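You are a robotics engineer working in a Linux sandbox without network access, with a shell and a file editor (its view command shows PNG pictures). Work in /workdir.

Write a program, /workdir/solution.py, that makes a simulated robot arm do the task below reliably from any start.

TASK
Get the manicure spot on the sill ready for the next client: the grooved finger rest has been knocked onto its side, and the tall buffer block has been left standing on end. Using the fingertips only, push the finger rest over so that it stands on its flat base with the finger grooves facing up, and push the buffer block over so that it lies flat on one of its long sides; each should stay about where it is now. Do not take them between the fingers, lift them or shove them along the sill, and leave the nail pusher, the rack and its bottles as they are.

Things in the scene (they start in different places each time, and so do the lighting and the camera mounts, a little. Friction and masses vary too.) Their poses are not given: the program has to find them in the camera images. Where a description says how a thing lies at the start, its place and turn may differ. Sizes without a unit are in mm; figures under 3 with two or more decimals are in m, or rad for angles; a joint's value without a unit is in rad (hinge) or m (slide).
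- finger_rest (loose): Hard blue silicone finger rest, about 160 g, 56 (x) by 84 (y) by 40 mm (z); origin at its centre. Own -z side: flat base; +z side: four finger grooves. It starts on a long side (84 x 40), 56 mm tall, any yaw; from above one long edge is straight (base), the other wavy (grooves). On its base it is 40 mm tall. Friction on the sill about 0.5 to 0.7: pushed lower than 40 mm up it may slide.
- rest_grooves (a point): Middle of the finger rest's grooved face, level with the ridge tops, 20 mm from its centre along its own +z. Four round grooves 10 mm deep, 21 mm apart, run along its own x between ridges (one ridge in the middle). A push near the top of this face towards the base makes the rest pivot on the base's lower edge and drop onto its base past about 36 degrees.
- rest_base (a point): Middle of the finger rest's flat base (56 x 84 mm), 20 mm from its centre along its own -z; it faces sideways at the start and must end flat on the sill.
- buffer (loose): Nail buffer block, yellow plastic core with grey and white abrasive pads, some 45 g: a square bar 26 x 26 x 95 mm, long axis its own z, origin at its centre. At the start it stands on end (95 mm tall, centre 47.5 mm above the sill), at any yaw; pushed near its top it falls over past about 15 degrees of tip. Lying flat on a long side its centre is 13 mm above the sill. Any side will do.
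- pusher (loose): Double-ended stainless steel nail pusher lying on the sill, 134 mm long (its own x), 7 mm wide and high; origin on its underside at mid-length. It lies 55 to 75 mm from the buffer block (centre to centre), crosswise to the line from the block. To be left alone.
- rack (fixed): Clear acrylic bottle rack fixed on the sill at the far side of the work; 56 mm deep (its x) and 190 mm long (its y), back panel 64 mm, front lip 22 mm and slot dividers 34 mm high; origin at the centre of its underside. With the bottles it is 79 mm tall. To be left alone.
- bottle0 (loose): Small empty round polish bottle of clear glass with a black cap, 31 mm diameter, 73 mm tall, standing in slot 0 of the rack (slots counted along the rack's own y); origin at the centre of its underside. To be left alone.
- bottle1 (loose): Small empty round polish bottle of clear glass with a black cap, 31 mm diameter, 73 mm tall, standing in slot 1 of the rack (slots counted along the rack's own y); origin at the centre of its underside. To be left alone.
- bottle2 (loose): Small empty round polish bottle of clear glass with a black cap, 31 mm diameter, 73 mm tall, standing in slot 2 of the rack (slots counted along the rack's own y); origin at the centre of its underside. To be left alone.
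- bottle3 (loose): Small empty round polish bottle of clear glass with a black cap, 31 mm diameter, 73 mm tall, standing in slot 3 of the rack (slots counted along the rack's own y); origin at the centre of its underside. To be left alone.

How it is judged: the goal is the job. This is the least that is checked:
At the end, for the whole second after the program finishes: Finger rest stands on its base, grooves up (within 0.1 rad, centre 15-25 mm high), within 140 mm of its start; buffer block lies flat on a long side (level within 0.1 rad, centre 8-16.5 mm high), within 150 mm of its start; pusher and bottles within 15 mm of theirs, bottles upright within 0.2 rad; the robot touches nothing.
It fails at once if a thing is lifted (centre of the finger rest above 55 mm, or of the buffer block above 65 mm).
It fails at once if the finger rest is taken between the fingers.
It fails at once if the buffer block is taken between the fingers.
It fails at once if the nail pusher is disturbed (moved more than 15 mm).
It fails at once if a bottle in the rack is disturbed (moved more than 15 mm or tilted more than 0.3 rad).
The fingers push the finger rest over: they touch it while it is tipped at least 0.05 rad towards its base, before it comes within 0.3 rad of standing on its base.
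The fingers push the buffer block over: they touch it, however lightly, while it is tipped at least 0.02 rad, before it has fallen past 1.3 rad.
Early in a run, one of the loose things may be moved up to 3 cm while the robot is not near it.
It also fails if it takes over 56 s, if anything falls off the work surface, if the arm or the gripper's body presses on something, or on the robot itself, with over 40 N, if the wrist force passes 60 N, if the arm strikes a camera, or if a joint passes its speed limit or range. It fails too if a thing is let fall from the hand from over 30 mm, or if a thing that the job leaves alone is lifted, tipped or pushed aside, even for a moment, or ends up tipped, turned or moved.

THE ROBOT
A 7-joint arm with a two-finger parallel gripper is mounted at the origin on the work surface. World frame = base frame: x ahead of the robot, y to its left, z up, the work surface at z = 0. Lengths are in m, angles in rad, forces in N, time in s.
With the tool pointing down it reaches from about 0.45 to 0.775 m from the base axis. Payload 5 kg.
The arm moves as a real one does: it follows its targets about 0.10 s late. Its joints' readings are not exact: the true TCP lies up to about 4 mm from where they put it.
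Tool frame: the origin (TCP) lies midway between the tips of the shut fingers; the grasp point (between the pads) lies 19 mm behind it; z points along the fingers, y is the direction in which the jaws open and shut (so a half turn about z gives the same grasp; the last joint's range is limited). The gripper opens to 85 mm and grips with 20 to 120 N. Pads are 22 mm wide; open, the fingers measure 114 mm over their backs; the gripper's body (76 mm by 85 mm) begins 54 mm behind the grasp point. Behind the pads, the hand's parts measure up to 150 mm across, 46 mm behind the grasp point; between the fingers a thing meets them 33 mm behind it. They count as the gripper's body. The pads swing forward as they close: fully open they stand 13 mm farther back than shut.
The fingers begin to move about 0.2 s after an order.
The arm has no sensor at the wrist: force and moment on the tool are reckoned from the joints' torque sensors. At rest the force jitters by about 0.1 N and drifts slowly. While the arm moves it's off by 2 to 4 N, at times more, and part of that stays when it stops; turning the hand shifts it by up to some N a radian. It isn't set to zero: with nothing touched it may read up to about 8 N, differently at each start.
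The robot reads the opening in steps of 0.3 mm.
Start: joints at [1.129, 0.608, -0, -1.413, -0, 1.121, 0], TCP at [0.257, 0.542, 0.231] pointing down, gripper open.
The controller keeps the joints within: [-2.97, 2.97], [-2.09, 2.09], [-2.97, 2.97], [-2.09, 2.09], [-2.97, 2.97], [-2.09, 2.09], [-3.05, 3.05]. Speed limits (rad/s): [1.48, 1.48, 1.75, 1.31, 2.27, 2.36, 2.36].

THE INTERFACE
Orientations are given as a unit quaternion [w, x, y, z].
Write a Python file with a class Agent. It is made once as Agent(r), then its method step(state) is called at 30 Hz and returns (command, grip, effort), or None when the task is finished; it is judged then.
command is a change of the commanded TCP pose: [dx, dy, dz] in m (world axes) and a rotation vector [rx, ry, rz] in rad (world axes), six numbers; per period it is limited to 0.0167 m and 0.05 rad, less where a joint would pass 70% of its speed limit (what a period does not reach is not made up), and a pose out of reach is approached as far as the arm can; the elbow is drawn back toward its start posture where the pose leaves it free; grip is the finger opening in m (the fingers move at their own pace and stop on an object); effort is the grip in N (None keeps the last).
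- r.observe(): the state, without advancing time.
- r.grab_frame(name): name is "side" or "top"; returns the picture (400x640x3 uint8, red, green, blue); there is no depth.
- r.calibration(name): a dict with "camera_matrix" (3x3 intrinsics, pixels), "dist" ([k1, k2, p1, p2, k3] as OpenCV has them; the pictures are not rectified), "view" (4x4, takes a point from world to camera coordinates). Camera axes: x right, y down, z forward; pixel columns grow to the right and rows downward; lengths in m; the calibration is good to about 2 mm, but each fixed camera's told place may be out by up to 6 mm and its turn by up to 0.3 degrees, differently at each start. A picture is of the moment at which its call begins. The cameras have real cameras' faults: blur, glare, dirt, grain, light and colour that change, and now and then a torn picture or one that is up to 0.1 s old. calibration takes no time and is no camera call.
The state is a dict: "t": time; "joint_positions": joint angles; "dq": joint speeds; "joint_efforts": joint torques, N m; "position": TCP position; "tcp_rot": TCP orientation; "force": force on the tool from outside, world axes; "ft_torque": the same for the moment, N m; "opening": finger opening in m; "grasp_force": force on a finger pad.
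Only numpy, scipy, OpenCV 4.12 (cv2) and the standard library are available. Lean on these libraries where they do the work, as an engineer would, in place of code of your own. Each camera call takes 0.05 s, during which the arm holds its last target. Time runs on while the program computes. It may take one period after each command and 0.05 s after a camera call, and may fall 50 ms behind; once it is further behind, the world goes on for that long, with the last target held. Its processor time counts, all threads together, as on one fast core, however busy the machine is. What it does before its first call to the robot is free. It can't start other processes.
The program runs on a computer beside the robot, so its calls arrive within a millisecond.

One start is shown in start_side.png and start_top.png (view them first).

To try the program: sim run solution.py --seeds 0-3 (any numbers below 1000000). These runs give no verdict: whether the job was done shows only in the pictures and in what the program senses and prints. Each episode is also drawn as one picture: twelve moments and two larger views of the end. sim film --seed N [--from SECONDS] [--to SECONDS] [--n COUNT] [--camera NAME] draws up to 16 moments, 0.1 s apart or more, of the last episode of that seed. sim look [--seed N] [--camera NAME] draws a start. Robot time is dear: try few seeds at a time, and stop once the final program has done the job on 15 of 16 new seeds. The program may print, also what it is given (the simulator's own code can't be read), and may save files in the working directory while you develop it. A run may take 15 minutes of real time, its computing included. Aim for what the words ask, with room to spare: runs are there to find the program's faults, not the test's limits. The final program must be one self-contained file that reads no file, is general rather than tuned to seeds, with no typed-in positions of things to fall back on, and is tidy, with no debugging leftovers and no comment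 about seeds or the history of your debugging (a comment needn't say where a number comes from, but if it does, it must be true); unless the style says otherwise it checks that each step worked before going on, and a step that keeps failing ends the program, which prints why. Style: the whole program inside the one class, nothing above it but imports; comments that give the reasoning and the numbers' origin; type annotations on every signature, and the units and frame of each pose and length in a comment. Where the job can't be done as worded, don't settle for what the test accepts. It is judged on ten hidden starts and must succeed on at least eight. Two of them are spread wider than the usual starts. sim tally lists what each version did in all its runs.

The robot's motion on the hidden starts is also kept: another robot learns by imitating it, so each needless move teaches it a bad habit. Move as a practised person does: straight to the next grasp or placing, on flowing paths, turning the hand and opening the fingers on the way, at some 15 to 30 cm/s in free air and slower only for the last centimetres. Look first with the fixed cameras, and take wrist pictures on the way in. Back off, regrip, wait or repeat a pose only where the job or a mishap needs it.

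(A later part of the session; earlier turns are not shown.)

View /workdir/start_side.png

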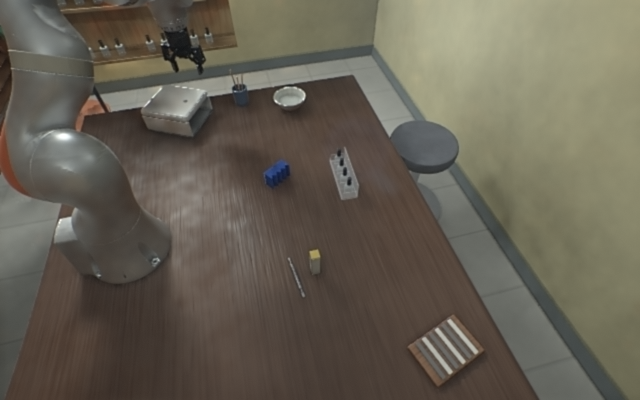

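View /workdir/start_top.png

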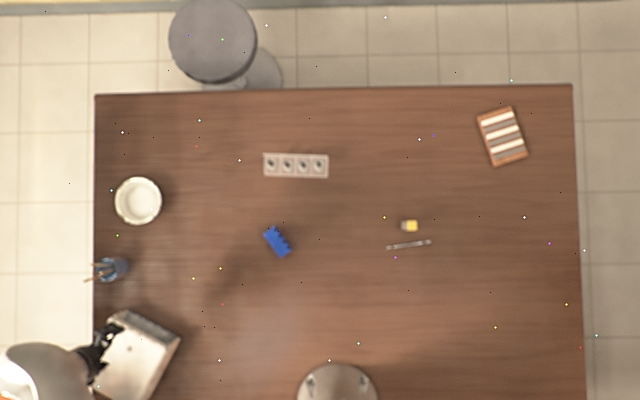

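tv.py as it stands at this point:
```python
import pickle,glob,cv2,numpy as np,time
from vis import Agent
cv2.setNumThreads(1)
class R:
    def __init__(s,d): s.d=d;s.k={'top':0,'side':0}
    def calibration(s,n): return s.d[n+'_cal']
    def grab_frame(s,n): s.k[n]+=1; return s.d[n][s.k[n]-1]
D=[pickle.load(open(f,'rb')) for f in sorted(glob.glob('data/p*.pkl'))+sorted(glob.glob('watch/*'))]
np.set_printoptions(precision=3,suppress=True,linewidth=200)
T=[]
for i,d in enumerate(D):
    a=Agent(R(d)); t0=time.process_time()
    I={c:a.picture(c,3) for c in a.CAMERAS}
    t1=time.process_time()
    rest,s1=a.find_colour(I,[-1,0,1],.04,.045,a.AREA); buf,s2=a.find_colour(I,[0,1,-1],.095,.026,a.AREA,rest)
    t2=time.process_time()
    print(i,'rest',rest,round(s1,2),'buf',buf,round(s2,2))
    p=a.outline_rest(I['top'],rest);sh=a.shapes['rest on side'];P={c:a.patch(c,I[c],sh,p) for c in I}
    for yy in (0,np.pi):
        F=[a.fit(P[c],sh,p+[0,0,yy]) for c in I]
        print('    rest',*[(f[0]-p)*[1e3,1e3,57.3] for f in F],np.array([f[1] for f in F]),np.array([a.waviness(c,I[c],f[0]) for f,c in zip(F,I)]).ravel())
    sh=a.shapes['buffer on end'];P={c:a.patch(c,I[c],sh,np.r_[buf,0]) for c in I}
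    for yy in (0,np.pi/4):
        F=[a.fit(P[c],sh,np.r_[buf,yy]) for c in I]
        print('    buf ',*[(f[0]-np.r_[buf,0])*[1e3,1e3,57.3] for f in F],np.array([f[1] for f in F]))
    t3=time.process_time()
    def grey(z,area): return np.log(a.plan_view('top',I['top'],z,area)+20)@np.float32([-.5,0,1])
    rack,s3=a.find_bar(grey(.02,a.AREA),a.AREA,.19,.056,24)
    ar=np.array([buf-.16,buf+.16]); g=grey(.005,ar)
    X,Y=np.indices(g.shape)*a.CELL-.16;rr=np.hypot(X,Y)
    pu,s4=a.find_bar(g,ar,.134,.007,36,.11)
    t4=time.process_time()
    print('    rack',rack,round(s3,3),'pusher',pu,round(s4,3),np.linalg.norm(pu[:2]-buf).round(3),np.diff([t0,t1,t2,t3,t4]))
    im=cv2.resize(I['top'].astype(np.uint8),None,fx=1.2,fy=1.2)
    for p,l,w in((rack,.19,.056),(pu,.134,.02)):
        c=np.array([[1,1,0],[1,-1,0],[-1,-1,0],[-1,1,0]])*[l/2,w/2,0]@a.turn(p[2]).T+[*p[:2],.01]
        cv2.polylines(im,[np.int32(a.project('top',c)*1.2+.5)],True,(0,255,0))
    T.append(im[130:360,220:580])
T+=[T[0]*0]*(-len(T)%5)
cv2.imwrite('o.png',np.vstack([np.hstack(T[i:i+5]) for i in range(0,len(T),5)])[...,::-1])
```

```bash
cd /workdir; cat > solution.py <<'E'
from collections import deque
from typing import Generator, Iterator, Optional

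import cv2
import numpy as np
from scipy.interpolate import BSpline
from scipy.optimize import least_squares
from scipy.spatial.transform import Rotation


class Agent:
    """Pushes the finger rest onto its base and the buffer block onto its side with the shut fingers.

    Both things are found by fitting their known shapes to the two fixed cameras' pictures. The hand
    then sweeps through one stroke per thing without stopping, looks again on the way in, and checks
    each result in the top picture.

    Lengths are in m and angles in rad, in the world frame unless a comment says otherwise.
    A "pose" is [x, y, yaw] of a thing on the sill; an "area" is [[x_min, y_min], [x_max, y_max]].
    """

    PERIOD = 1 / 30  # s
    CAMERAS = ("top", "side")
    # The side camera looks obliquely, so its calibration error counts for more on the sill.
    TRUST = {"top": 0.6, "side": 0.4}
    AREA = np.array([[0.33, -0.43], [0.90, 0.43]])  # searched part of the sill: the arm's reach and a margin
    CELL = 0.003  # m per cell of a plan view, about one pixel of the top camera

    # Half length (along yaw), half width and height of each thing as it starts, m, from the task's sizes.
    # The rest's yaw points from its grooves to its base, which is the way it must be pushed.
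    BOXES = {"rest": (0.020, 0.042, 0.056), "buffer": (0.013, 0.013, 0.095),
             "pusher": (0.067, 0.004, 0.007), "rack": (0.095, 0.028, 0.079)}

    # Strokes as [distance of the finger's back past the pushed face, height of the tip], m.
    # The rest pivots on its far edge, so the touched point rises at about 40 degrees at first. A level
    # push would rub down on it and could shove it; this stroke rises with it. It meets the face 40 to
    # 50 mm up even if that is 8 mm off, and ends 12 mm past the 40 mm that tip it by 36 degrees.
    # The buffer, touched 78 mm up, falls after 78 mm * tan(15 deg) = 21 mm; the rest is for pose error.
    STROKES = {"rest": np.array([[-0.016, 0.036], [0.0, 0.045], [0.022, 0.058], [0.052, 0.062]]),
               "buffer": np.array([[-0.016, 0.078], [0.0, 0.078], [0.020, 0.079], [0.036, 0.081]])}
    FINGER_BACK = 0.008  # m from the TCP to the back of a shut fingertip, along tool y
    # Spheres that cover the shut hand: [offset along tool y, height above the TCP, radius], m.
    HAND = np.array([[0, 0.008, 0.011], [0, 0.035, 0.016], [-0.020, 0.055, 0.018], [0.020, 0.055, 0.018],
                     [-0.040, 0.090, 0.028], [0.040, 0.090, 0.028], [0, 0.110, 0.042]])
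    REACH = (0.45, 0.775)  # m from the base axis, tool pointing down

    FREE_SPEED = 0.25  # m/s; faster radial moves would run into the elbow's speed limit
    PUSH_SPEED = 0.06  # m/s; slow enough that the things are pushed over, not flicked
    ACCELERATION = 0.7  # m/s^2
    TURN_SPEED = 1.1  # rad/s; with the base's turn added, the last joint stays under 70% of its limit
    FORCE_LIMIT = 20.0  # N of change; a push takes about 1 N and the reading is off by 4 N or so
    MAX_PUSHES = 3  # per thing

    class Failure(Exception):
        """A step that cannot be done; the message says why."""

    def __init__(self, r: object) -> None:
        cv2.setNumThreads(1)
        self.r = r
        self.shapes = self.build_shapes()
        self.cal = {cam: r.calibration(cam) for cam in self.CAMERAS}
        self.eye = {cam: np.linalg.inv(c["view"])[:3, 3] for cam, c in self.cal.items()}  # camera positions
        self.state = r.observe()
        self.target = np.array(self.state["position"], float)  # commanded TCP position
        self.velocity = np.zeros(3)  # commanded, m/s
        w, x, y, z = self.state["tcp_rot"]
        tool_x = Rotation.from_quat([x, y, z, w]).apply([1, 0, 0])
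        self.yaw = self.yaw_goal = float(np.arctan2(tool_x[1], tool_x[0]))  # commanded heading of tool x
        self.yaw_rate = 0.0  # rad/s
        self.idle_force = np.array(self.state["force"], float)  # N, with nothing touched
        self.route: deque = deque()  # TCP positions still to command, one per period
        self.poses: dict = {}  # name -> pose
        self.offsets: dict = {}  # (name, camera) -> that camera's pose minus the fused pose
        self.scores: dict = {}  # (name, camera) -> how well the shape fitted when the thing was in full view
        self.standing: list = []  # things still to be pushed, in order
        self.fall_yaw: dict = {}  # name -> heading of its planned or latest push
        self.script = self.job()

    def step(self, state: dict) -> Optional[tuple]:
        self.state = state
        try:
            return next(self.script, None)
        except self.Failure as reason:
            print(f"Stopped: {reason}")
            return None

    # ------------------------------------------------------------------ the job

    def job(self) -> Iterator[tuple]:
        self.survey()
        self.standing = sorted(self.STROKES, key=lambda name: np.linalg.norm(self.poses[name][:2] - self.target[:2]))
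        pushes = dict.fromkeys(self.standing, 0)
        unchecked: list = []
        while self.standing or unchecked:
            if not self.standing:
                yield from self.withdraw(unchecked)
                image = self.picture("top", 3)
                while unchecked:
                    self.check(unchecked.pop(), image)
                continue
            name = self.standing[0]
            if pushes[name] == self.MAX_PUSHES:
                yield from self.withdraw([name])
                raise self.Failure(f"the {name} is still standing after {self.MAX_PUSHES} pushes")
            if (yield from self.topple(name, unchecked)):
                pushes[name] += 1
                self.standing.remove(name)
                unchecked.append(name)
        print("Done: the rest stands on its base and the buffer lies flat.")

    def topple(self, name: str, unchecked: list) -> Generator[tuple, None, bool]:
        """Go to a thing and push it over. False if an earlier push is seen to have failed on the way."""
        look_at = self.plan_push(name)
        while self.route:
            yield self.advance()
            if unchecked and len(self.route) > look_at and self.in_view("top", unchecked[0], self.state["position"]):
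                self.check(unchecked.pop(0), self.picture("top", 1))
                if self.standing[0] != name:
                    return False
            elif len(self.route) == look_at and self.has_moved(name):
                look_at = self.plan_push(name)
        return True

    def withdraw(self, names: list) -> Iterator[tuple]:
        """Rise from the last stroke by the shortest way that shows the things to the top camera."""
        height = self.BOXES["buffer"][2] + 0.035
        for distance in np.arange(0.04, 0.32, 0.02):
            ends = [np.r_[self.target[:2] + distance * self.heading(a), height] for a in np.arange(24) * np.pi / 12]
            ends = [end for end in ends if self.reachable(end) and all(self.in_view("top", name, end) for name in names)]
            if ends:
                break
        else:
            raise self.Failure("no place within reach leaves the top camera a view of the things")
        end = max(ends, key=lambda point: point @ self.velocity)
        path = self.curve([self.target, self.target + 0.2 * self.velocity, np.r_[self.target[:2] + 0.3 * self.velocity[:2], height], end])
        self.set_route(path, np.r_[np.full(len(path) - 1, self.FREE_SPEED), 0])
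        self.route.extend([end] * 4)  # the arm follows 0.1 s late
        while self.route:
            yield self.advance()

    # ------------------------------------------------------------------ planning

    def plan_push(self, name: str) -> int:
        """Lay the route to and through a thing's stroke. Returns how many periods are left at the last look."""
        yaw = self.fall_yaw[name] = self.poses[name][2] if name == "rest" else self.choose_fall()
        stroke = self.stroke(name, yaw)
        others = [other for other in ("pusher", "rack", *self.standing) if other != name]
        if self.hand_gap(stroke, yaw, others).min() < 0:
            raise self.Failure(f"the fingers have no room to push the {name}")

        # Tool y goes along the push, either way round: take the smaller turn that the last joint allows.
        # With the tool down, that joint's angle is the bearing from the base less the tool's heading.
        bearing = np.arctan2(stroke[0, 1], stroke[0, 0])
        headings = [h for h in yaw + np.pi * np.arange(-3.5, 4) if abs(bearing - h) < 2.7]
        self.yaw_goal = min(headings, key=lambda h: abs(h - self.yaw))

        approach = self.approach(name, stroke[0], yaw, others)
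        length = np.linalg.norm(np.diff(approach, axis=0), axis=1).sum()
        speed = min(self.FREE_SPEED, length / (abs(self.yaw_goal - self.yaw) / self.TURN_SPEED + 0.1))
        self.set_route(np.vstack([approach[:-1], stroke]),
                       np.r_[np.full(len(approach) - 1, speed), np.full(len(stroke), self.PUSH_SPEED)])

        # Look as late as the side camera can see the thing, but with room left to change course.
        for index in range(len(self.route) - 1, -1, -1):
            point = self.route[index]
            if index < np.argmin(np.linalg.norm(np.array(self.route) - stroke[0], axis=1)) and np.linalg.norm(point - stroke[0]) > 0.06 and self.in_view("side", name, point):
                return len(self.route) - 1 - index
        return -1

    def stroke(self, name: str, yaw: float) -> np.ndarray:
        """TCP positions of the push along the heading yaw."""
        past, height = self.curve(self.STROKES[name]).T
        along = past - self.BOXES[name][0] - self.FINGER_BACK
        return np.c_[self.poses[name][:2] + np.outer(along, self.heading(yaw)), height]

    def choose_fall(self) -> float:
        """Heading square to one of the buffer's faces, with most room where it will land."""
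        pose = self.poses["buffer"]
        others = [other for other in ("pusher", "rack", "rest")]
        merits = {}
        for yaw in pose[2] + np.arange(4) * np.pi / 2:
            # It lands from 13 to 108 mm ahead of its centre and may slide on a little.
            landing = np.c_[pose[:2] + np.outer(np.linspace(0.04, 0.12, 9), self.heading(yaw)), np.zeros(9)]
            room = min(self.box_distance(landing, other).min() for other in others) - self.BOXES["buffer"][1]
            stroke = self.stroke("buffer", yaw)
            room = min(room, 2 * self.hand_gap(stroke, yaw, others).min())
            if room > 0.015 and self.reachable(stroke[0]) and self.reachable(stroke[-1]):
                # 60 mm is ample even if a neighbour is moved by 30 mm; beyond that the shorter way wins.
                merits[yaw] = min(room, 0.06) - 0.1 * np.linalg.norm(stroke[0] - self.target)
        if not merits:
            raise self.Failure("the buffer has no room to fall in any direction")
        return max(merits, key=merits.get)

    def approach(self, name: str, entry: np.ndarray, yaw: float, others: list) -> np.ndarray:
        """The lowest smooth curve from the present motion into the stroke that keeps clear of everything."""
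        back = np.r_[-self.heading(yaw), 0]
        way = entry - self.target
        lead = self.target + 0.2 * self.velocity
        best, best_gap = None, -np.inf
        for rise in np.arange(0.01, 0.13, 0.015):
            over = entry + 0.02 * back + [0, 0, rise]
            middle = lead + 0.3 * way
            middle[2] = max(middle[2], over[2])
            path = self.curve([self.target, lead, middle, over - 0.15 * way * [1, 1, 0], entry + 0.02 * back + [0, 0, rise / 2], entry + 0.012 * back, entry])
            gaps = self.hand_gap(path, yaw, [name, *others])
            # 25 mm of room is wanted, less where the curve's ends are themselves that close to something.
            to_end = np.minimum(np.linalg.norm(path - entry, axis=1), np.linalg.norm(path - self.target, axis=1))
            gap = np.min(gaps - np.minimum(0.025, min(gaps[0], gaps[-1]) - 0.002 + 0.25 * to_end))
            if gap > best_gap:
                best, best_gap = path, gap
            if gap >= 0:
                break
        return best

    @staticmethod
    def curve(controls: list) -> np.ndarray:
        """Points on the quadratic B-spline from the first control point to the last."""
        spans = len(controls) - 2
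        knots = np.r_[0, 0, np.arange(spans + 1), spans, spans]
        return BSpline(knots, np.array(controls), 2)(np.linspace(0, spans, 20 * spans + 1))

    def set_route(self, path: np.ndarray, limits: np.ndarray) -> None:
        """Time a path of TCP positions: within the speed limits (m/s), slowing for bends and ahead of them."""
        keep = np.r_[True, np.linalg.norm(np.diff(path, axis=0), axis=1) > 1e-6]
        path, limits = path[keep], limits[keep]
        steps = np.diff(path, axis=0)
        lengths = np.linalg.norm(steps, axis=1)
        bends = np.linalg.norm(np.diff(steps / lengths[:, None], axis=0), axis=1) / ((lengths[1:] + lengths[:-1]) / 2)
        speeds = np.minimum(limits, np.r_[np.inf, np.sqrt(self.ACCELERATION / (bends + 1e-6)), np.inf])
        speeds[0] = np.linalg.norm(self.velocity)
        gain = 2 * self.ACCELERATION * np.r_[0, np.cumsum(lengths)]  # change of speed^2 that the way so far allows
        squared = np.minimum.accumulate(speeds ** 2 - gain) + gain
        squared = np.minimum.accumulate((squared + gain)[::-1])[::-1] - gain
        speeds = np.sqrt(np.maximum(squared, 0))
        times = np.r_[0, np.cumsum(2 * lengths / (speeds[1:] + speeds[:-1]))]
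        ticks = np.arange(1, round(times[-1] / self.PERIOD) + 1) * self.PERIOD
        self.route = deque(np.stack([np.interp(ticks, times, axis) for axis in path.T], axis=1))

    def advance(self) -> tuple:
        """The command for the next period: along the route, turning the hand and shutting the fingers."""
        if np.linalg.norm(self.state["force"] - self.idle_force) > self.FORCE_LIMIT:
            raise self.Failure("the hand ran into something")
        move = self.route.popleft() - self.target
        self.target, self.velocity = self.target + move, move / self.PERIOD
        wanted = np.clip(6 * (self.yaw_goal - self.yaw), -self.TURN_SPEED, self.TURN_SPEED)
        self.yaw_rate += np.clip(wanted - self.yaw_rate, -0.2, 0.2)
        self.yaw += self.yaw_rate * self.PERIOD
        return np.r_[move, 0, 0, self.yaw_rate * self.PERIOD], 0.0, 20.0

    # ------------------------------------------------------------------ geometry

    @staticmethod
    def heading(yaw: float) -> np.ndarray:
        return np.array([np.cos(yaw), np.sin(yaw)])

    @staticmethod
    def turn(yaw: float) -> np.ndarray:
        c, s = np.cos(yaw), np.sin(yaw)
        return np.array([[c, -s, 0], [s, c, 0], [0, 0, 1]])

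    def reachable(self, point: np.ndarray) -> bool:
        return self.REACH[0] < np.hypot(*point[:2]) < self.REACH[1]

    def box_distance(self, points: np.ndarray, name: str) -> np.ndarray:
        """Distance from each point to the box around a thing."""
        pose = self.poses[name]
        local = (points - [*pose[:2], 0]) @ self.turn(pose[2])
        return np.linalg.norm(np.maximum(np.abs(local) - self.BOXES[name], 0), axis=-1)

    def hand_gap(self, path: np.ndarray, yaw: float, names: list) -> np.ndarray:
        """Room between the hand and the things at each TCP position, with tool y along the heading yaw."""
        centres = path[:, None] + np.c_[np.outer(self.HAND[:, 0], self.heading(yaw)), self.HAND[:, 1]]
        return np.min([self.box_distance(centres, name) - self.HAND[:, 2] for name in names], axis=(0, 2))

    def landing(self, name: str) -> np.ndarray:
        """Pose expected after the push: a thing rolls over its far edge, by half its depth and half its height."""
        half_depth, _, height = self.BOXES[name]
        yaw = self.fall_yaw[name]
        return np.r_[self.poses[name][:2] + (half_depth + height / 2) * self.heading(yaw), yaw]

    def in_view(self, cam: str, name: str, tcp: np.ndarray) -> bool:
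        """Whether the arm, with its TCP at tcp, leaves a camera's line of sight to a thing free."""
        if name in self.standing:
            spot, margin = np.r_[self.poses[name][:2], self.BOXES[name][2] / 2], self.BOXES[name][1] + 0.015
        else:
            spot, margin = np.r_[self.landing(name)[:2], 0.02], 0.06
        # Rough spheres up the hand to the wrist, 0.3 m above the TCP, and on along the forearm.
        wrist, elbow = tcp + np.array([0, 0, 0.3]), np.r_[0.4 * tcp[:2], 0.72]
        centres = np.vstack([tcp + np.outer([0.015, 0.055, 0.10, 0.16, 0.23], [0, 0, 1]), np.linspace(wrist, elbow, 6)])
        radii = np.r_[0.012, 0.032, 0.06, 0.045, 0.06, np.full(6, 0.08)]
        sight = (self.eye[cam] - spot) / np.linalg.norm(self.eye[cam] - spot)
        along = np.maximum((centres - spot) @ sight, 0)
        apart = np.linalg.norm(centres - spot - np.outer(along, sight), axis=1)
        return bool(np.all(apart > radii + margin * (1 - along / np.linalg.norm(self.eye[cam] - spot))))

    # ------------------------------------------------------------------ looking

    def survey(self) -> None:
        """Find everything from the start posture, where the arm hides nothing."""
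        for _ in range(4):
            images = {cam: self.picture(cam, 3) for cam in self.CAMERAS}
            doubt = self.find_all(images)
            if doubt is None:
                return
        raise self.Failure(doubt)

    def find_all(self, images: dict) -> Optional[str]:
        """Fill in the poses. Returns what is in doubt, or None."""
        rest_xy = self.find_colour(images, [-1, 0, 1], 0.040, 0.045, None)  # blue against red
        buffer_xy = self.find_colour(images, [0, 1, -1], 0.095, 0.026, rest_xy)  # green against blue: yellow

        guess = self.outline_rest(images["top"], rest_xy)
        ripple = sum(self.ripple(cam, images[cam], guess) for cam in self.CAMERAS)
        if ripple.max() < 1.5 * ripple.min():
            return "cannot tell which face of the rest is grooved"
        guess[2] += np.pi * ripple.argmax()

        for name, start, yaws in (("rest", guess, [0.0]), ("buffer", np.r_[buffer_xy, 0], np.arange(6) * np.pi / 12)):
            fits = {cam: self.locate(cam, images[cam], name, start, yaws, 0.018) for cam in self.CAMERAS}
            (top, top_score), (side, side_score) = fits["top"], fits["side"]
            if top_score + side_score < 1.0 or np.linalg.norm(top[:2] - side[:2]) > 0.03:
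                return f"the cameras do not agree on a standing {name}"
            # The yaws are weighted by the quality of their fits.
            yaw = top[2] + self.yaw_apart(name, side[2], top[2]) * side_score ** 2 / (top_score ** 2 + side_score ** 2)
            self.poses[name] = np.r_[self.TRUST["top"] * top[:2] + self.TRUST["side"] * side[:2], yaw]
            for cam, (pose, score) in fits.items():
                self.offsets[name, cam] = np.r_[pose[:2] - self.poses[name][:2], 0]
                self.scores[name, cam] = score

        # The pusher's centre is within 75 mm of the buffer, or 105 mm if one of them has been moved.
        near_buffer = np.array([buffer_xy - 0.16, buffer_xy + 0.16])
        for name, area, yaw_count, radius in (("rack", self.AREA, 24, np.inf), ("pusher", near_buffer, 36, 0.11)):
            self.poses[name], contrast = self.find_bar(images["top"], name, area, yaw_count, radius)
            self.scores[name, "top"] = contrast
            if contrast < 0.15:
                return f"cannot find the {name}"
        return None

    @staticmethod
    def yaw_apart(name: str, yaw: float, other: float) -> float:
        """Signed difference of two yaws; the square buffer looks the same after a quarter turn."""
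        cycle = np.pi / 2 if name == "buffer" else 2 * np.pi
        return (yaw - other + cycle / 2) % cycle - cycle / 2

    def has_moved(self, name: str) -> bool:
        """Last look on the way in. A shift counts only if a second picture shows it too, as one may be torn."""
        known = self.poses[name]
        for _ in range(2):
            seen, score = self.locate("side", self.picture("side", 1), name, known + self.offsets[name, "side"], [-0.3, 0, 0.3], 0.04)
            seen -= self.offsets[name, "side"]
            same = np.linalg.norm(seen[:2] - known[:2]) < 0.005 and abs(self.yaw_apart(name, seen[2], known[2])) < 0.25
            clear = score > 0.5 * self.scores[name, "side"]
            if same and clear:
                return False
        if clear:
            self.poses[name] = seen
        return clear

    def check(self, name: str, image: np.ndarray) -> None:
        """Judge a push from a top picture: a thing that is still standing goes back to the head of the queue."""
        pass

    def picture(self, cam: str, count: int) -> np.ndarray:
        """One frame, or the median of several against grain and tears, with hot pixels taken out."""
        frames = [self.r.grab_frame(cam) for _ in range(count)]
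        image = frames[0]
        if count == 3:
            a, b, c = frames
            image = np.maximum(np.minimum(a, b), np.minimum(np.maximum(a, b), c))
        smooth = cv2.medianBlur(image, 3)
        return np.where(cv2.absdiff(image, smooth) > 50, smooth, image).astype(np.float32)

    def project(self, cam: str, points: np.ndarray) -> np.ndarray:
        """World points to pixels [column, row]."""
        c = self.cal[cam]
        local = points @ c["view"][:3, :3].T + c["view"][:3, 3]
        return cv2.projectPoints(local, np.zeros(3), np.zeros(3), c["camera_matrix"], c["dist"])[0][:, 0]

    def plan_view(self, cam: str, image: np.ndarray, z: float, area: np.ndarray) -> np.ndarray:
        """Log colours of the level plane at height z; rows run along world x and columns along y."""
        c = self.cal[cam]
        cell_to_world = np.array([[0, self.CELL, area[0, 0]], [self.CELL, 0, area[0, 1]], [0, 0, z], [0, 0, 1]])
        rows, cols = np.round((area[1] - area[0]) / self.CELL).astype(int)
        maps = cv2.initUndistortRectifyMap(c["camera_matrix"], c["dist"], np.linalg.inv(c["view"][:3] @ cell_to_world),
                                           np.eye(3), (cols, rows), cv2.CV_32FC1)
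        # Logs make colour contrasts independent of the light; the 20 keeps grain in dark parts small.
        return np.log(cv2.remap(image, *maps, cv2.INTER_LINEAR, borderMode=cv2.BORDER_REPLICATE) + 20)

    def find_colour(self, images: dict, mix: list, z: float, size: float, avoid: Optional[np.ndarray]) -> np.ndarray:
        """[x, y] where both cameras show a spot of about this size, at height z, that is high in a mix of R, G, B."""
        n = int(size / self.CELL) | 1
        score = 0
        for cam, image in images.items():
            colour = cv2.blur(self.plan_view(cam, image, z, self.AREA) @ np.float32(mix), (n // 2, n // 2))
            spots = cv2.morphologyEx(colour, cv2.MORPH_TOPHAT, np.ones((2 * n + 1, 2 * n + 1), np.uint8))
            score = score + np.sqrt(np.maximum(cv2.GaussianBlur(spots, (0, 0), n / 4), 0))
        if avoid is not None:
            cv2.circle(score, np.int32((avoid - self.AREA[0]) / self.CELL)[::-1], int(0.08 / self.CELL), 0, -1)
        return self.AREA[0] + self.CELL * np.array(np.unravel_index(score.argmax(), score.shape))

    def outline_rest(self, image: np.ndarray, xy: np.ndarray) -> np.ndarray:
        """Rough pose of the blue patch near xy in the top picture; the yaw may be half a turn out."""
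        area = np.array([xy - 0.09, xy + 0.09])
        view = cv2.GaussianBlur(self.plan_view("top", image, 0.045, area), (0, 0), 1)
        blue = view[..., 2] - view[..., 0]
        mask = np.uint8(blue >= (np.median(blue) + np.percentile(blue, 95)) / 2)  # the rest fills 10% of the area
        _, labels, stats, _ = cv2.connectedComponentsWithStats(mask)
        m = cv2.moments(np.uint8(labels == 1 + stats[1:, cv2.CC_STAT_AREA].argmax()))
        centre = area[0] + self.CELL * np.array([m["m01"], m["m10"]]) / m["m00"]
        return np.r_[centre, 0.5 * np.arctan2(2 * m["mu11"], m["mu02"] - m["mu20"]) + np.pi / 2]

    def ripple(self, cam: str, image: np.ndarray, pose: np.ndarray) -> np.ndarray:
        """Strength of the grooves' 21 mm wave along the rest's two long top edges: [behind, ahead] of its yaw."""
        across, along = np.linspace(-0.024, 0.024, 17), (np.arange(32) - 15.5) * 0.021 / 8  # rest's frame
        x, y = np.meshgrid(across, along, indexing="ij")
        points = np.c_[x.ravel(), y.ravel(), np.full(x.size, self.BOXES["rest"][2])] @ self.turn(pose[2]).T + [*pose[:2], 0]
        pixels = self.project(cam, points).reshape(*x.shape, 2).astype(np.float32)
        strips = np.log(cv2.remap(image, pixels, None, cv2.INTER_LINEAR) + 20)
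        wave = np.exp(2j * np.pi * along / 0.021) * np.hanning(34)[1:-1] / 16
        power = np.sum(np.abs(np.einsum("ijc,j->ic", strips - strips.mean(axis=1, keepdims=True), wave)) ** 2, axis=1)
        return np.sqrt([power[:7].mean(), power[-7:].mean()])

    def find_bar(self, image: np.ndarray, name: str, area: np.ndarray, yaw_count: int, radius: float) -> tuple:
        """Pose and contrast of a pale, grey bar on the brown sill, within radius of the area's middle."""
        half_length, half_width, height = self.BOXES[name]
        paleness = self.plan_view("top", image, height / 3, area) @ np.float32([-0.5, 0, 1])
        # The blue rest would pass for a piece of such a bar, so it is painted over.
        cv2.circle(paleness, np.int32((self.poses["rest"][:2] - area[0]) / self.CELL)[::-1], int(0.06 / self.CELL), float(paleness.min()), -1)
        n = max(paleness.shape)
        half = int(half_width / self.CELL)
        allowed = np.hypot(*(np.indices((n, n)) - n / 2)) * self.CELL < radius
        best = (np.zeros(3), -np.inf)
        for yaw in np.arange(yaw_count) * np.pi / yaw_count:
            rot = self.turn(-yaw)[:2, :2]
            to_plan = np.c_[rot, np.array(paleness.shape[::-1]) / 2 - rot @ [n / 2, n / 2]]
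            turned = cv2.blur(cv2.warpAffine(paleness, to_plan, (n, n), flags=cv2.INTER_LINEAR | cv2.WARP_INVERSE_MAP,
                                             borderMode=cv2.BORDER_REPLICATE), (2, 5))
            # Both long edges must show; the root favours a steady contrast over a short, strong one.
            edge = np.minimum(*[np.roll(turned, s * max(half - 2, 0), 1) - np.roll(turned, s * (half + 3), 1) for s in (-1, 1)])
            score = cv2.blur(np.sign(edge) * np.sqrt(np.abs(edge)), (1, int(2 * half_length / self.CELL) | 1))
            _, value, _, cell = cv2.minMaxLoc(score * allowed)
            if value > best[1]:
                best = (np.r_[area[0] + self.CELL * (to_plan @ [*cell, 1])[::-1], yaw], value)
        return best

    # ------------------------------------------------------------------ fitting shapes to pictures

    @staticmethod
    def prism(outline: np.ndarray, length: float, axes: list, shades: list) -> dict:
        """An anticlockwise outline drawn out to a length and set on the sill, in the thing's frame.

        axes says which of (outline x, outline y, length) becomes x, y and z. Walls of one shade are lit alike.
        """
        n = len(outline)
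        points = np.vstack([np.c_[outline, np.full(n, s * length / 2)] for s in (-1, 1)])[:, axes]
        points[:, 2] -= points[:, 2].min()
        edges = np.roll(outline, -1, axis=0) - outline
        normals = np.vstack([np.c_[edges[:, 1], -edges[:, 0], np.zeros(n)], [0, 0, -1], [0, 0, 1]])[:, axes]
        faces = [[i, (i + 1) % n, (i + 1) % n + n, i + n] for i in range(n)] + [list(range(n)), list(range(n, 2 * n))]
        return {"points": points, "faces": faces, "normals": normals, "shades": shades + [max(shades) + 1] * 2,
                "centres": np.array([points[face].mean(axis=0) for face in faces])}

    def build_shapes(self) -> dict:
        """The two things before and after their push; at 3 mm a pixel the round grooves look like a zigzag."""
        zigzag = [[-0.010 if i % 2 else -0.020, 0.042 - 0.0105 * i] for i in range(9)]
        rest = np.array([[0.020, -0.042], [0.020, 0.042]] + zigzag)
        square = 0.013 * np.array([[1, -1], [1, 1], [-1, 1], [-1, -1]])
        return {"rest": self.prism(rest, 0.056, [0, 1, 2], [0, 1] + [2, 3] * 4 + [1]),
                "fallen rest": self.prism(rest[::-1] * [-1, 1], 0.056, [2, 1, 0], [2, 3] * 4 + [1, 0, 1]),
                "buffer": self.prism(square, 0.095, [0, 1, 2], [0, 1, 0, 1]),
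                "fallen buffer": self.prism(square, 0.095, [2, 1, 0], [0, 1, 0, 1])}

    def corners(self, cam: str, shape: str, pose: np.ndarray) -> np.ndarray:
        """Pixels of a shape's corners."""
        return self.project(cam, self.shapes[shape]["points"] @ self.turn(pose[2]).T + [*pose[:2], 0])

    @staticmethod
    def detail(layers: np.ndarray) -> np.ndarray:
        """Edges only: this takes out the sill's colour and most of any glare or soft shadow."""
        return layers - cv2.blur(layers, (9, 9))

    def render(self, cam: str, shape: str, pose: np.ndarray, window: np.ndarray) -> np.ndarray:
        """Edge pictures of a shape in the window [column, row, width, height], one layer for each shade."""
        model, fine = self.shapes[shape], 4  # drawn four times finer, for sub-pixel edges
        pixels = np.int32(np.round(((self.corners(cam, shape, pose) - window[:2] + 0.5) * fine - 0.5) * 16))
        to_eye = (self.eye[cam] - [*pose[:2], 0]) @ self.turn(pose[2]) - model["centres"]
        facing = np.sum(to_eye * model["normals"], axis=1) > 0
        canvas = np.zeros(window[:1:-1] * fine, np.uint8)
        for i in [*np.argsort(-np.linalg.norm(to_eye[:-2], axis=1)), -2, -1]:  # far walls first, ends last
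            if facing[i]:
                cv2.fillPoly(canvas, [pixels[model["faces"][i]]], model["shades"][i] + 1, shift=4)
        layers = cv2.merge([cv2.resize(cv2.compare(canvas, shade + 1, cv2.CMP_EQ), window[2:], interpolation=cv2.INTER_AREA)
                            for shade in range(max(model["shades"]) + 1)])
        return self.detail(cv2.GaussianBlur(np.float32(layers) / 255, (5, 5), 1.0 if cam == "top" else 0.7))

    def window(self, cam: str, shape: str, poses: list) -> np.ndarray:
        """[column, row, width, height] around a shape in any of the poses, with a rim of sill."""
        pixels = np.vstack([self.corners(cam, shape, pose) for pose in poses])
        return np.array(cv2.boundingRect(np.float32(np.vstack([pixels - 6, pixels + 6]))))

    def crop(self, image: np.ndarray, window: np.ndarray) -> np.ndarray:
        """Edge picture of a window."""
        return self.detail(cv2.getRectSubPix(image, window[2:], window[:2] + (window[2:] - 1) / 2))

    def locate(self, cam: str, image: np.ndarray, shape: str, guess: np.ndarray, turns: list, spread: float) -> tuple:
        """Pose and score of a shape, searched within spread of the guess and at each of the turns from its yaw.

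        The faces' colours are unknown, so they are solved for by linear least squares at every trial pose.
        The score is the log of the factor by which the shape shrinks the colours' covariance: 0 for no fit.
        """
        poses = [guess + [0, 0, turn] for turn in turns]
        window = self.window(cam, shape, poses)
        ends = self.project(cam, np.array([[*guess[:2], 0.04]]) + np.array([[0, 0, 0], [1, 0, 0], [0, 1, 0]]) * spread)
        to_pixels = (ends[1:] - ends[0]).T / spread
        pad = int(np.abs(to_pixels).max() * spread) + 1
        scene = self.crop(image, window + [-pad, -pad, 2 * pad, 2 * pad])
        flat = scene.reshape(-1, 3)
        total = flat.T @ flat + len(flat) * np.eye(3)
        patches = np.lib.stride_tricks.sliding_window_view(scene, window[:1:-1], (0, 1)).reshape(-1, window[2] * window[3])
        best, least = guess, np.inf
        for pose in poses:
            basis = self.render(cam, shape, pose, window).reshape(patches.shape[1], -1)
            basis = basis @ np.linalg.cholesky(np.linalg.inv(basis.T @ basis + 0.01 * np.eye(basis.shape[1]))).astype(np.float32)
            match = (patches @ basis).reshape(-1, 3, basis.shape[1])
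            left = np.linalg.det(total - match @ match.transpose(0, 2, 1))
            if left.min() < least:
                row, column = divmod(left.argmin(), 2 * pad + 1)
                best, least = pose + [*np.linalg.solve(to_pixels, [column - pad, row - pad]), 0], left.min()
        return self.refine(cam, image, shape, best)

    def refine(self, cam: str, image: np.ndarray, shape: str, guess: np.ndarray) -> tuple:
        """Sub-pixel pose and score of a shape from a guess that is within a pixel or so."""
        window = self.window(cam, shape, [guess])
        colours = self.crop(image, window).reshape(-1, 3)
        unit = np.array([0.001, 0.001, 0.04])  # difference steps: each moves an edge by a third of a pixel or so

        def misfit(change: np.ndarray) -> np.ndarray:
            basis = self.render(cam, shape, guess + change * unit, window).reshape(len(colours), -1)
            return colours - basis @ np.linalg.solve(basis.T @ basis + 0.01 * np.eye(basis.shape[1]), basis.T @ colours)

        def covariance(errors: np.ndarray) -> np.ndarray:
            return errors.T @ errors / len(errors) + np.eye(3)

        # Over a pixel the misfit is nearly linear in the pose, so one set of central differences serves.
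        left = misfit(np.zeros(3))
        white = np.linalg.cholesky(np.linalg.inv(covariance(left)))
        slopes = np.stack([((misfit(step) - misfit(-step)) @ white).ravel() / 2 for step in np.eye(3)], axis=1)
        change = np.zeros(3)
        for _ in range(3):
            change -= np.clip(np.linalg.lstsq(slopes, (left @ white).ravel(), rcond=None)[0], -2, 2)
            left = misfit(change)
        return guess + change * unit, float(np.log(np.linalg.det(covariance(colours)) / np.linalg.det(covariance(left))))
E
cat > tv.py <<'E'
import pickle,glob,cv2,numpy as np,time
from solution import Agent
class R:
    def __init__(s,d): s.d=d;s.k={'top':0,'side':0}
    def calibration(s,n): return s.d[n+'_cal']
    def observe(s): return D[0]['state']
    def grab_frame(s,n): s.k[n]+=1; return s.d[n][(s.k[n]-1)%len(s.d[n])]
D=[pickle.load(open(f,'rb')) for f in sorted(glob.glob('data/p*.pkl'))+sorted(glob.glob('watch/*'))]
np.set_printoptions(precision=3,suppress=True,linewidth=200)
if __name__=='__main__':
  T=[]
  for i,d in enumerate(D):
    a=Agent(R(d)); t0=time.process_time()
    L=[];o=a.locate
    a.locate=lambda *x:(L.append(o(*x)),L[-1])[1]
    rp=[];orp=a.ripple
    a.ripple=lambda *x:(rp.append(orp(*x)),rp[-1])[1]
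    a.survey(); t1=time.process_time()
    print(i,a.r.k['top'],*a.poses.values(),np.array(list(a.scores.values())),round(t1-t0,2), 'rip',round(sum(rp).max()/sum(rp).min(),1))
    print('   diff',(L[0][0]-L[1][0])*[1e3,1e3,57.3],(L[2][0]-L[3][0])*[1e3,1e3,57.3],end=' ')
    for n in('rest','buffer'):
        t0=time.process_time();m=a.has_moved(n);print(m,round(L[-1][1],2),L[-1][0]-a.poses[n],round(time.process_time()-t0,3),end=' ')
    print()
    im=cv2.resize(d['top'][0],None,fx=1.2,fy=1.2)
    for n,p in a.poses.items():
        c=np.array([[1,1,0],[1,-1,0],[-1,-1,0],[-1,1,0]])*(np.array(a.BOXES[n])+.006)@a.turn(p[2]).T+[*p[:2],a.BOXES[n][2]*.7]
        cv2.polylines(im,[np.int32(a.project('top',c)*1.2+.5)],True,(0,255,0))
    a.standing=['rest','buffer']
    for n in sorted(a.standing,key=lambda n:-a.poses[n][1]):
        t0=time.process_time();k=a.plan_push(n);t1=time.process_time()
        P=np.array(a.route);print('   plan',n,len(P),k,'gap',a.hand_gap(P,a.fall_yaw[n],a.standing+['rack']).min().round(3),'zmax',P[:,2].max().round(3),round(t1-t0,3),'lookdist',np.linalg.norm(P[-k-1]-[*a.poses[n][:2],.03]).round(3))
        cv2.polylines(im,[np.int32(a.project('top',P*[1,1,0]+[0,0,.05])*1.2+.5)],False,(255,0,0))
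        while a.route:a.advance()
        a.standing.remove(n)
    T.append(im[130:360,220:580])
  T+=[T[0]*0]*(-len(T)%5)
  cv2.imwrite('o.png',np.vstack([np.hstack(T[i:i+5]) for i in range(0,len(T),5)])[...,::-1])
E
OPENBLAS_NUM_THREADS=1 python3 tv.py
```

View /workdir/o.png

```text
0 3 [0.595 0.162 0.122] [ 0.581 -0.18   1.332] [0.746 0.041 1.571] [ 0.59  -0.101  0.   ] [1.971 2.009 4.201 1.394 0.292 0.609] 0.48 rip 8.2
   diff [7.192 3.978 0.566] [8.411 3.569 0.866] False 1.98 [-0.    -0.    -0.006] 0.15 False 1.45 [0.001 0.    0.007] 0.031 
   plan rest 115 54 gap -0.009 zmax 0.231 0.004 lookdist 0.102
   plan buffer 88 40 gap -0.011 zmax 0.088 0.004 lookdist 0.112
1 3 [ 0.541 -0.221  6.135] [0.509 0.241 1.198] [ 0.681 -0.013  1.44 ] [0.563 0.236 1.134] [2.562 2.555 3.246 2.616 0.348 0.528] 0.15 rip 10.0
   diff [-3.017 13.08   1.12 ] [-4.178 15.891  7.698] False 2.56 [ 0.     0.    -0.008] 0.146 False 2.71 [ 0.    -0.     0.038] 0.021 
   plan buffer 98 44 gap -0.011 zmax 0.231 0.005 lookdist 0.1
   plan rest 108 54 gap -0.009 zmax 0.081 0.003 lookdist 0.091
2 3 [ 0.497 -0.182  3.773] [0.533 0.201 1.071] [0.741 0.082 1.833] [0.499 0.154 2.531] [2.023 1.332 2.577 1.463 0.331 0.583] 0.17 rip 4.5
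   diff [-1.    -4.362  0.266] [ -0.878   3.592 -11.788] False 1.36 [ 0.    -0.     0.002] 0.085 False 1.51 [ 0.001 -0.001 -0.033] 0.022 
   plan buffer 101 45 gap -0.011 zmax 0.231 0.006 lookdist 0.089
   plan rest 97 53 gap -0.009 zmax 0.081 0.004 lookdist 0.104
3 3 [0.557 0.179 0.755] [ 0.534 -0.216  0.976] [0.723 0.112 1.963] [ 0.504 -0.274  2.531] [2.344 1.351 4.068 2.012 0.327 0.512] 0.16 rip 7.5
   diff [2.036 0.708 1.285] [-1.067  3.302 -0.034] False 1.42 [-0.    -0.001 -0.006] 0.046 False 1.87 [ 0.     0.    -0.068] 0.033 
   plan rest 116 56 gap -0.009 zmax 0.231 0.007 lookdist 0.084
   plan buffer 118 46 gap -0.011 zmax 0.133 0.009 lookdist 0.099
4 3 [0.525 0.19  0.398] [ 0.587 -0.176  0.486] [0.784 0.084 1.833] [ 0.528 -0.211  2.007] [1.704 1.418 3.577 2.722 0.293 0.524] 0.19 rip 8.8
   diff [ 1.242 -2.758  0.763] [ 1.544 -4.472  0.889] False 1.46 [ 0.    -0.     0.009] 0.04 False 2.74 [ 0.     0.    -0.034] 0.03 
   plan rest 110 55 gap -0.009 zmax 0.231 0.005 lookdist 0.096
   plan buffer 91 45 gap -0.011 zmax 0.088 0.005 lookdist 0.085
5 3 [ 0.538 -0.223  1.587] [0.587 0.232 0.469] [ 0.782 -0.018  1.309] [0.521 0.189 2.007] [1.943 1.701 1.522 2.067 0.33  0.545] 0.17 rip 22.4
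   diff [-1.308  0.51   0.189] [3.773 2.642 0.364] False 1.6 [-0.     0.    -0.012] 0.14 False 2.07 [-0.    -0.    -0.076] 0.023 
   plan buffer 92 41 gap -0.011 zmax 0.231 0.006 lookdist 0.119
   plan rest 114 61 gap -0.009 zmax 0.106 0.007 lookdist 0.079
6 3 [0.518 0.218 2.633] [ 0.627 -0.221  0.316] [0.764 0.004 1.702] [ 0.634 -0.278  0.087] [1.382 1.963 1.891 2.658 0.371 0.569] 0.18 rip 5.0
   diff [-6.48  -4.729  0.34 ] [-4.511 -5.795 -3.072] False 1.93 [-0.     0.    -0.007] 0.036 False 2.74 [-0.    -0.     0.014] 0.028 
   plan rest 115 56 gap -0.009 zmax 0.231 0.007 lookdist 0.07
   plan buffer 109 44 gap -0.011 zmax 0.148 0.007 lookdist 0.105
7 3 [ 0.522 -0.21   1.546] [0.536 0.219 0.754] [0.713 0.044 1.571] [0.498 0.271 0.524] [2.33  2.008 2.34  1.219 0.327 0.634] 0.17 rip 20.1
   diff [ 2.608 -5.011 -0.78 ] [ 3.617 -3.329 -3.181] False 2.0 [ 0.001  0.    -0.005] 0.077 False 1.24 [ 0.001  0.001 -0.051] 0.024 
   plan buffer 88 40 gap -0.011 zmax 0.231 0.005 lookdist 0.118
   plan rest 111 61 gap -0.01 zmax 0.106 0.007 lookdist 0.079
8 3 [0.533 0.253 5.2  ] [ 0.538 -0.184  0.952] [ 0.739 -0.062  1.309] [ 0.589 -0.222  0.785] [1.973 1.934 3.438 2.83  0.362 0.59 ] 0.17 rip 3.1
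   diff [2.031 9.143 0.746] [1.783 4.105 1.2  ] False 1.9 [-0.     0.    -0.006] 0.04 False 2.94 [ 0.     0.    -0.026] 0.027 
   plan rest 100 53 gap -0.009 zmax 0.231 0.004 lookdist 0.11
   plan buffer 97 45 gap -0.011 zmax 0.118 0.007 lookdist 0.097
9 3 [0.574 0.154 0.873] [ 0.57  -0.189  0.821] [ 0.705 -0.016  1.309] [ 0.509 -0.147  0.785] [2.414 1.612 3.211 1.898 0.438 0.516] 0.17 rip 6.6
   diff [  1.915 -10.392   0.592] [ 1.796 -9.326  1.844] False 1.6 [ 0.    -0.    -0.007] 0.047 False 1.86 [ 0.    -0.    -0.009] 0.029 
   plan rest 119 55 gap -0.009 zmax 0.231 0.006 lookdist 0.083
   plan buffer 86 42 gap -0.011 zmax 0.088 0.006 lookdist 0.107
10 3 [ 0.592 -0.198  5.107] [0.563 0.182 1.033] [0.712 0.174 1.44 ] [0.509 0.205 0.873] [1.234 1.476 1.018 1.695 0.427 0.506] 0.18 rip 2.8
   diff [11.011 -1.58  -0.087] [13.262  5.44  -3.388] False 1.52 [ 0.     0.    -0.007] 0.128 False 1.65 [-0.     0.001  0.157] 0.025 
   plan buffer 100 43 gap -0.011 zmax 0.231 0.007 lookdist 0.104
   plan rest 106 53 gap -0.009 zmax 0.081 0.008 lookdist 0.107
11 3 [0.535 0.189 6.122] [ 0.497 -0.161  0.998] [ 0.711 -0.155  1.178] [ 0.459 -0.219  2.705] [2.821 1.194 1.785 1.923 0.264 0.466] 0.17 rip 9.3
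   diff [-6.433 -2.551  1.25 ] [-7.192 -3.909 -4.45 ] False 1.06 [ 0.001 -0.001 -0.025] 0.035 False 1.92 [-0.    -0.     0.013] 0.029 
   plan rest 107 53 gap -0.009 zmax 0.231 0.004 lookdist 0.102
   plan buffer 95 46 gap -0.011 zmax 0.133 0.007 lookdist 0.1
12 3 [ 0.545 -0.224  1.01 ] [0.495 0.27  0.578] [ 0.709 -0.101  1.702] [0.434 0.236 1.92 ] [2.577 1.798 2.943 2.836 0.38  0.594] 0.18 rip 13.0
   diff [ 3.999  0.129 -0.432] [ 9.121  0.874 -1.164] False 1.85 [-0.    -0.     0.009] 0.084 False 2.9 [-0.     0.     0.025] 0.025 
   plan buffer 82 41 gap -0.011 zmax 0.231 0.006 lookdist 0.118
   plan rest 118 61 gap -0.009 zmax 0.106 0.009 lookdist 0.088
13 3 [ 0.515 -0.192  1.658] [0.593 0.233 0.188] [ 0.751 -0.061  1.833] [0.52  0.227 1.484] [1.709 1.57  2.183 2.715 0.358 0.469] 0.19 rip 10.1
   diff [ 7.096 -0.117 -0.121] [8.408 1.824 0.767] False 1.63 [-0.    -0.001 -0.001] 0.072 False 2.68 [-0.    -0.    -0.054] 0.029 
   plan buffer 94 41 gap -0.011 zmax 0.231 0.008 lookdist 0.111
   plan rest 111 61 gap -0.009 zmax 0.106 0.012 lookdist 0.079
14 3 [0.546 0.203 6.249] [ 0.545 -0.227  0.568] [ 0.739 -0.095  1.178] [ 0.588 -0.286  0.524] [2.428 2.247 3.334 2.61  0.315 0.547] 0.21 rip 8.3
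   diff [1.059 3.691 1.246] [2.18  1.366 0.837] False 2.23 [-0.    -0.    -0.009] 0.044 False 2.63 [ 0.     0.    -0.006] 0.037 
   plan rest 107 53 gap -0.009 zmax 0.231 0.005 lookdist 0.1
   plan buffer 101 45 gap -0.011 zmax 0.133 0.009 lookdist 0.101
15 3 [ 0.543 -0.184  5.544] [0.597 0.229 0.073] [0.71  0.069 1.702] [0.587 0.3   0.087] [2.102 1.248 2.599 1.752 0.315 0.489] 0.21 rip 1.9
   diff [0.189 6.905 0.297] [  1.765  10.418 -10.316] False 1.27 [ 0.     0.    -0.009] 0.08 False 1.76 [ 0.001  0.    -0.025] 0.031 
   plan buffer 96 42 gap -0.011 zmax 0.231 0.007 lookdist 0.111
   plan rest 99 53 gap -0.01 zmax 0.081 0.005 lookdist 0.099
16 3 [ 0.54  -0.174  0.382] [0.546 0.203 0.449] [0.783 0.117 1.963] [0.608 0.243 1.92 ] [2.044 1.694 2.835 1.304 0.307 0.492] 0.21 rip 11.3
   diff [3.106 5.258 0.298] [1.618 3.899 2.95 ] False 1.72 [ 0.     0.    -0.007] 0.076 False 1.27 [-0.    -0.    -0.143] 0.031 
   plan buffer 101 45 gap -0.011 zmax 0.231 0.007 lookdist 0.094
   plan rest 100 55 gap -0.009 zmax 0.091 0.007 lookdist 0.082
17 3 [ 0.525 -0.204  2.377] [0.563 0.221 0.905] [0.671 0.161 1.702] [0.509 0.27  0.698] [1.625 1.947 1.677 1.992 0.425 0.503] 0.22 rip 11.0
   diff [-3.907 -1.665 -0.145] [-1.406  0.556 -6.42 ] False 1.94 [-0.    -0.     0.001] 0.09 False 2.08 [ 0.     0.001 -0.006] 0.028 
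   plan buffer 98 44 gap -0.011 zmax 0.231 0.007 lookdist 0.104
   plan rest 109 57 gap -0.009 zmax 0.106 0.008 lookdist 0.081
18 3 [ 0.554 -0.224  3.074] [0.556 0.158 1.357] [ 0.715 -0.06   1.44 ] [0.491 0.167 1.309] [2.095 2.175 2.616 1.986 0.365 0.512] 0.2 rip 7.9
   diff [-2.475 -1.981 -0.945] [-1.39   5.287 -8.704] False 2.19 [0.    0.    0.005] 0.06 False 2.03 [ 0.    -0.     0.031] 0.03 
   plan buffer 98 42 gap -0.011 zmax 0.231 0.008 lookdist 0.114
   plan rest 99 56 gap -0.009 zmax 0.081 0.005 lookdist 0.086
19 3 [0.574 0.159 2.371] [ 0.523 -0.195  0.716] [0.732 0.089 1.833] [ 0.563 -0.155  2.094] [2.459 1.741 3.809 1.689 0.32  0.461] 0.22 rip 13.5
   diff [-3.718  8.124 -0.018] [-3.063  6.64  -0.941] False 1.73 [-0.     0.    -0.003] 0.05 False 1.75 [-0.     0.    -0.018] 0.038 
   plan rest 125 59 gap -0.009 zmax 0.231 0.01 lookdist 0.071
   plan buffer 82 41 gap -0.011 zmax 0.088 0.006 lookdist 0.109
20 3 [ 0.605 -0.212  0.326] [0.501 0.2   1.54 ] [0.723 0.043 1.702] [0.558 0.204 2.007] [2.64  1.728 0.965 1.394 0.371 0.593] 0.2 rip 12.6
   diff [ 1.524 -3.846  0.537] [ 1.532  0.068 46.133] False 1.72 [ 0.    -0.    -0.002] 0.052 False 1.35 [0.    0.    0.226] 0.019 
   plan buffer 100 45 gap -0.011 zmax 0.231 0.005 lookdist 0.098
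   plan rest 106 57 gap -0.009 zmax 0.081 0.005 lookdist 0.09
21 3 [0.609 0.228 0.615] [ 0.551 -0.212  0.473] [0.998 0.395 0.   ] [ 0.489 -0.233  2.269] [2.345 1.604 3.46  2.401 0.413 0.488] 0.16 rip 6.0
   diff [ 9.525 13.973  0.396] [9.337 8.984 0.806] False 1.61 [ 0.     0.    -0.005] 0.039 False 2.17 [-0.     0.    -0.033] 0.032 
   plan rest 113 54 gap -0.01 zmax 0.231 0.005 lookdist 0.091
   plan buffer 104 45 gap -0.011 zmax 0.118 0.006 lookdist 0.097
```

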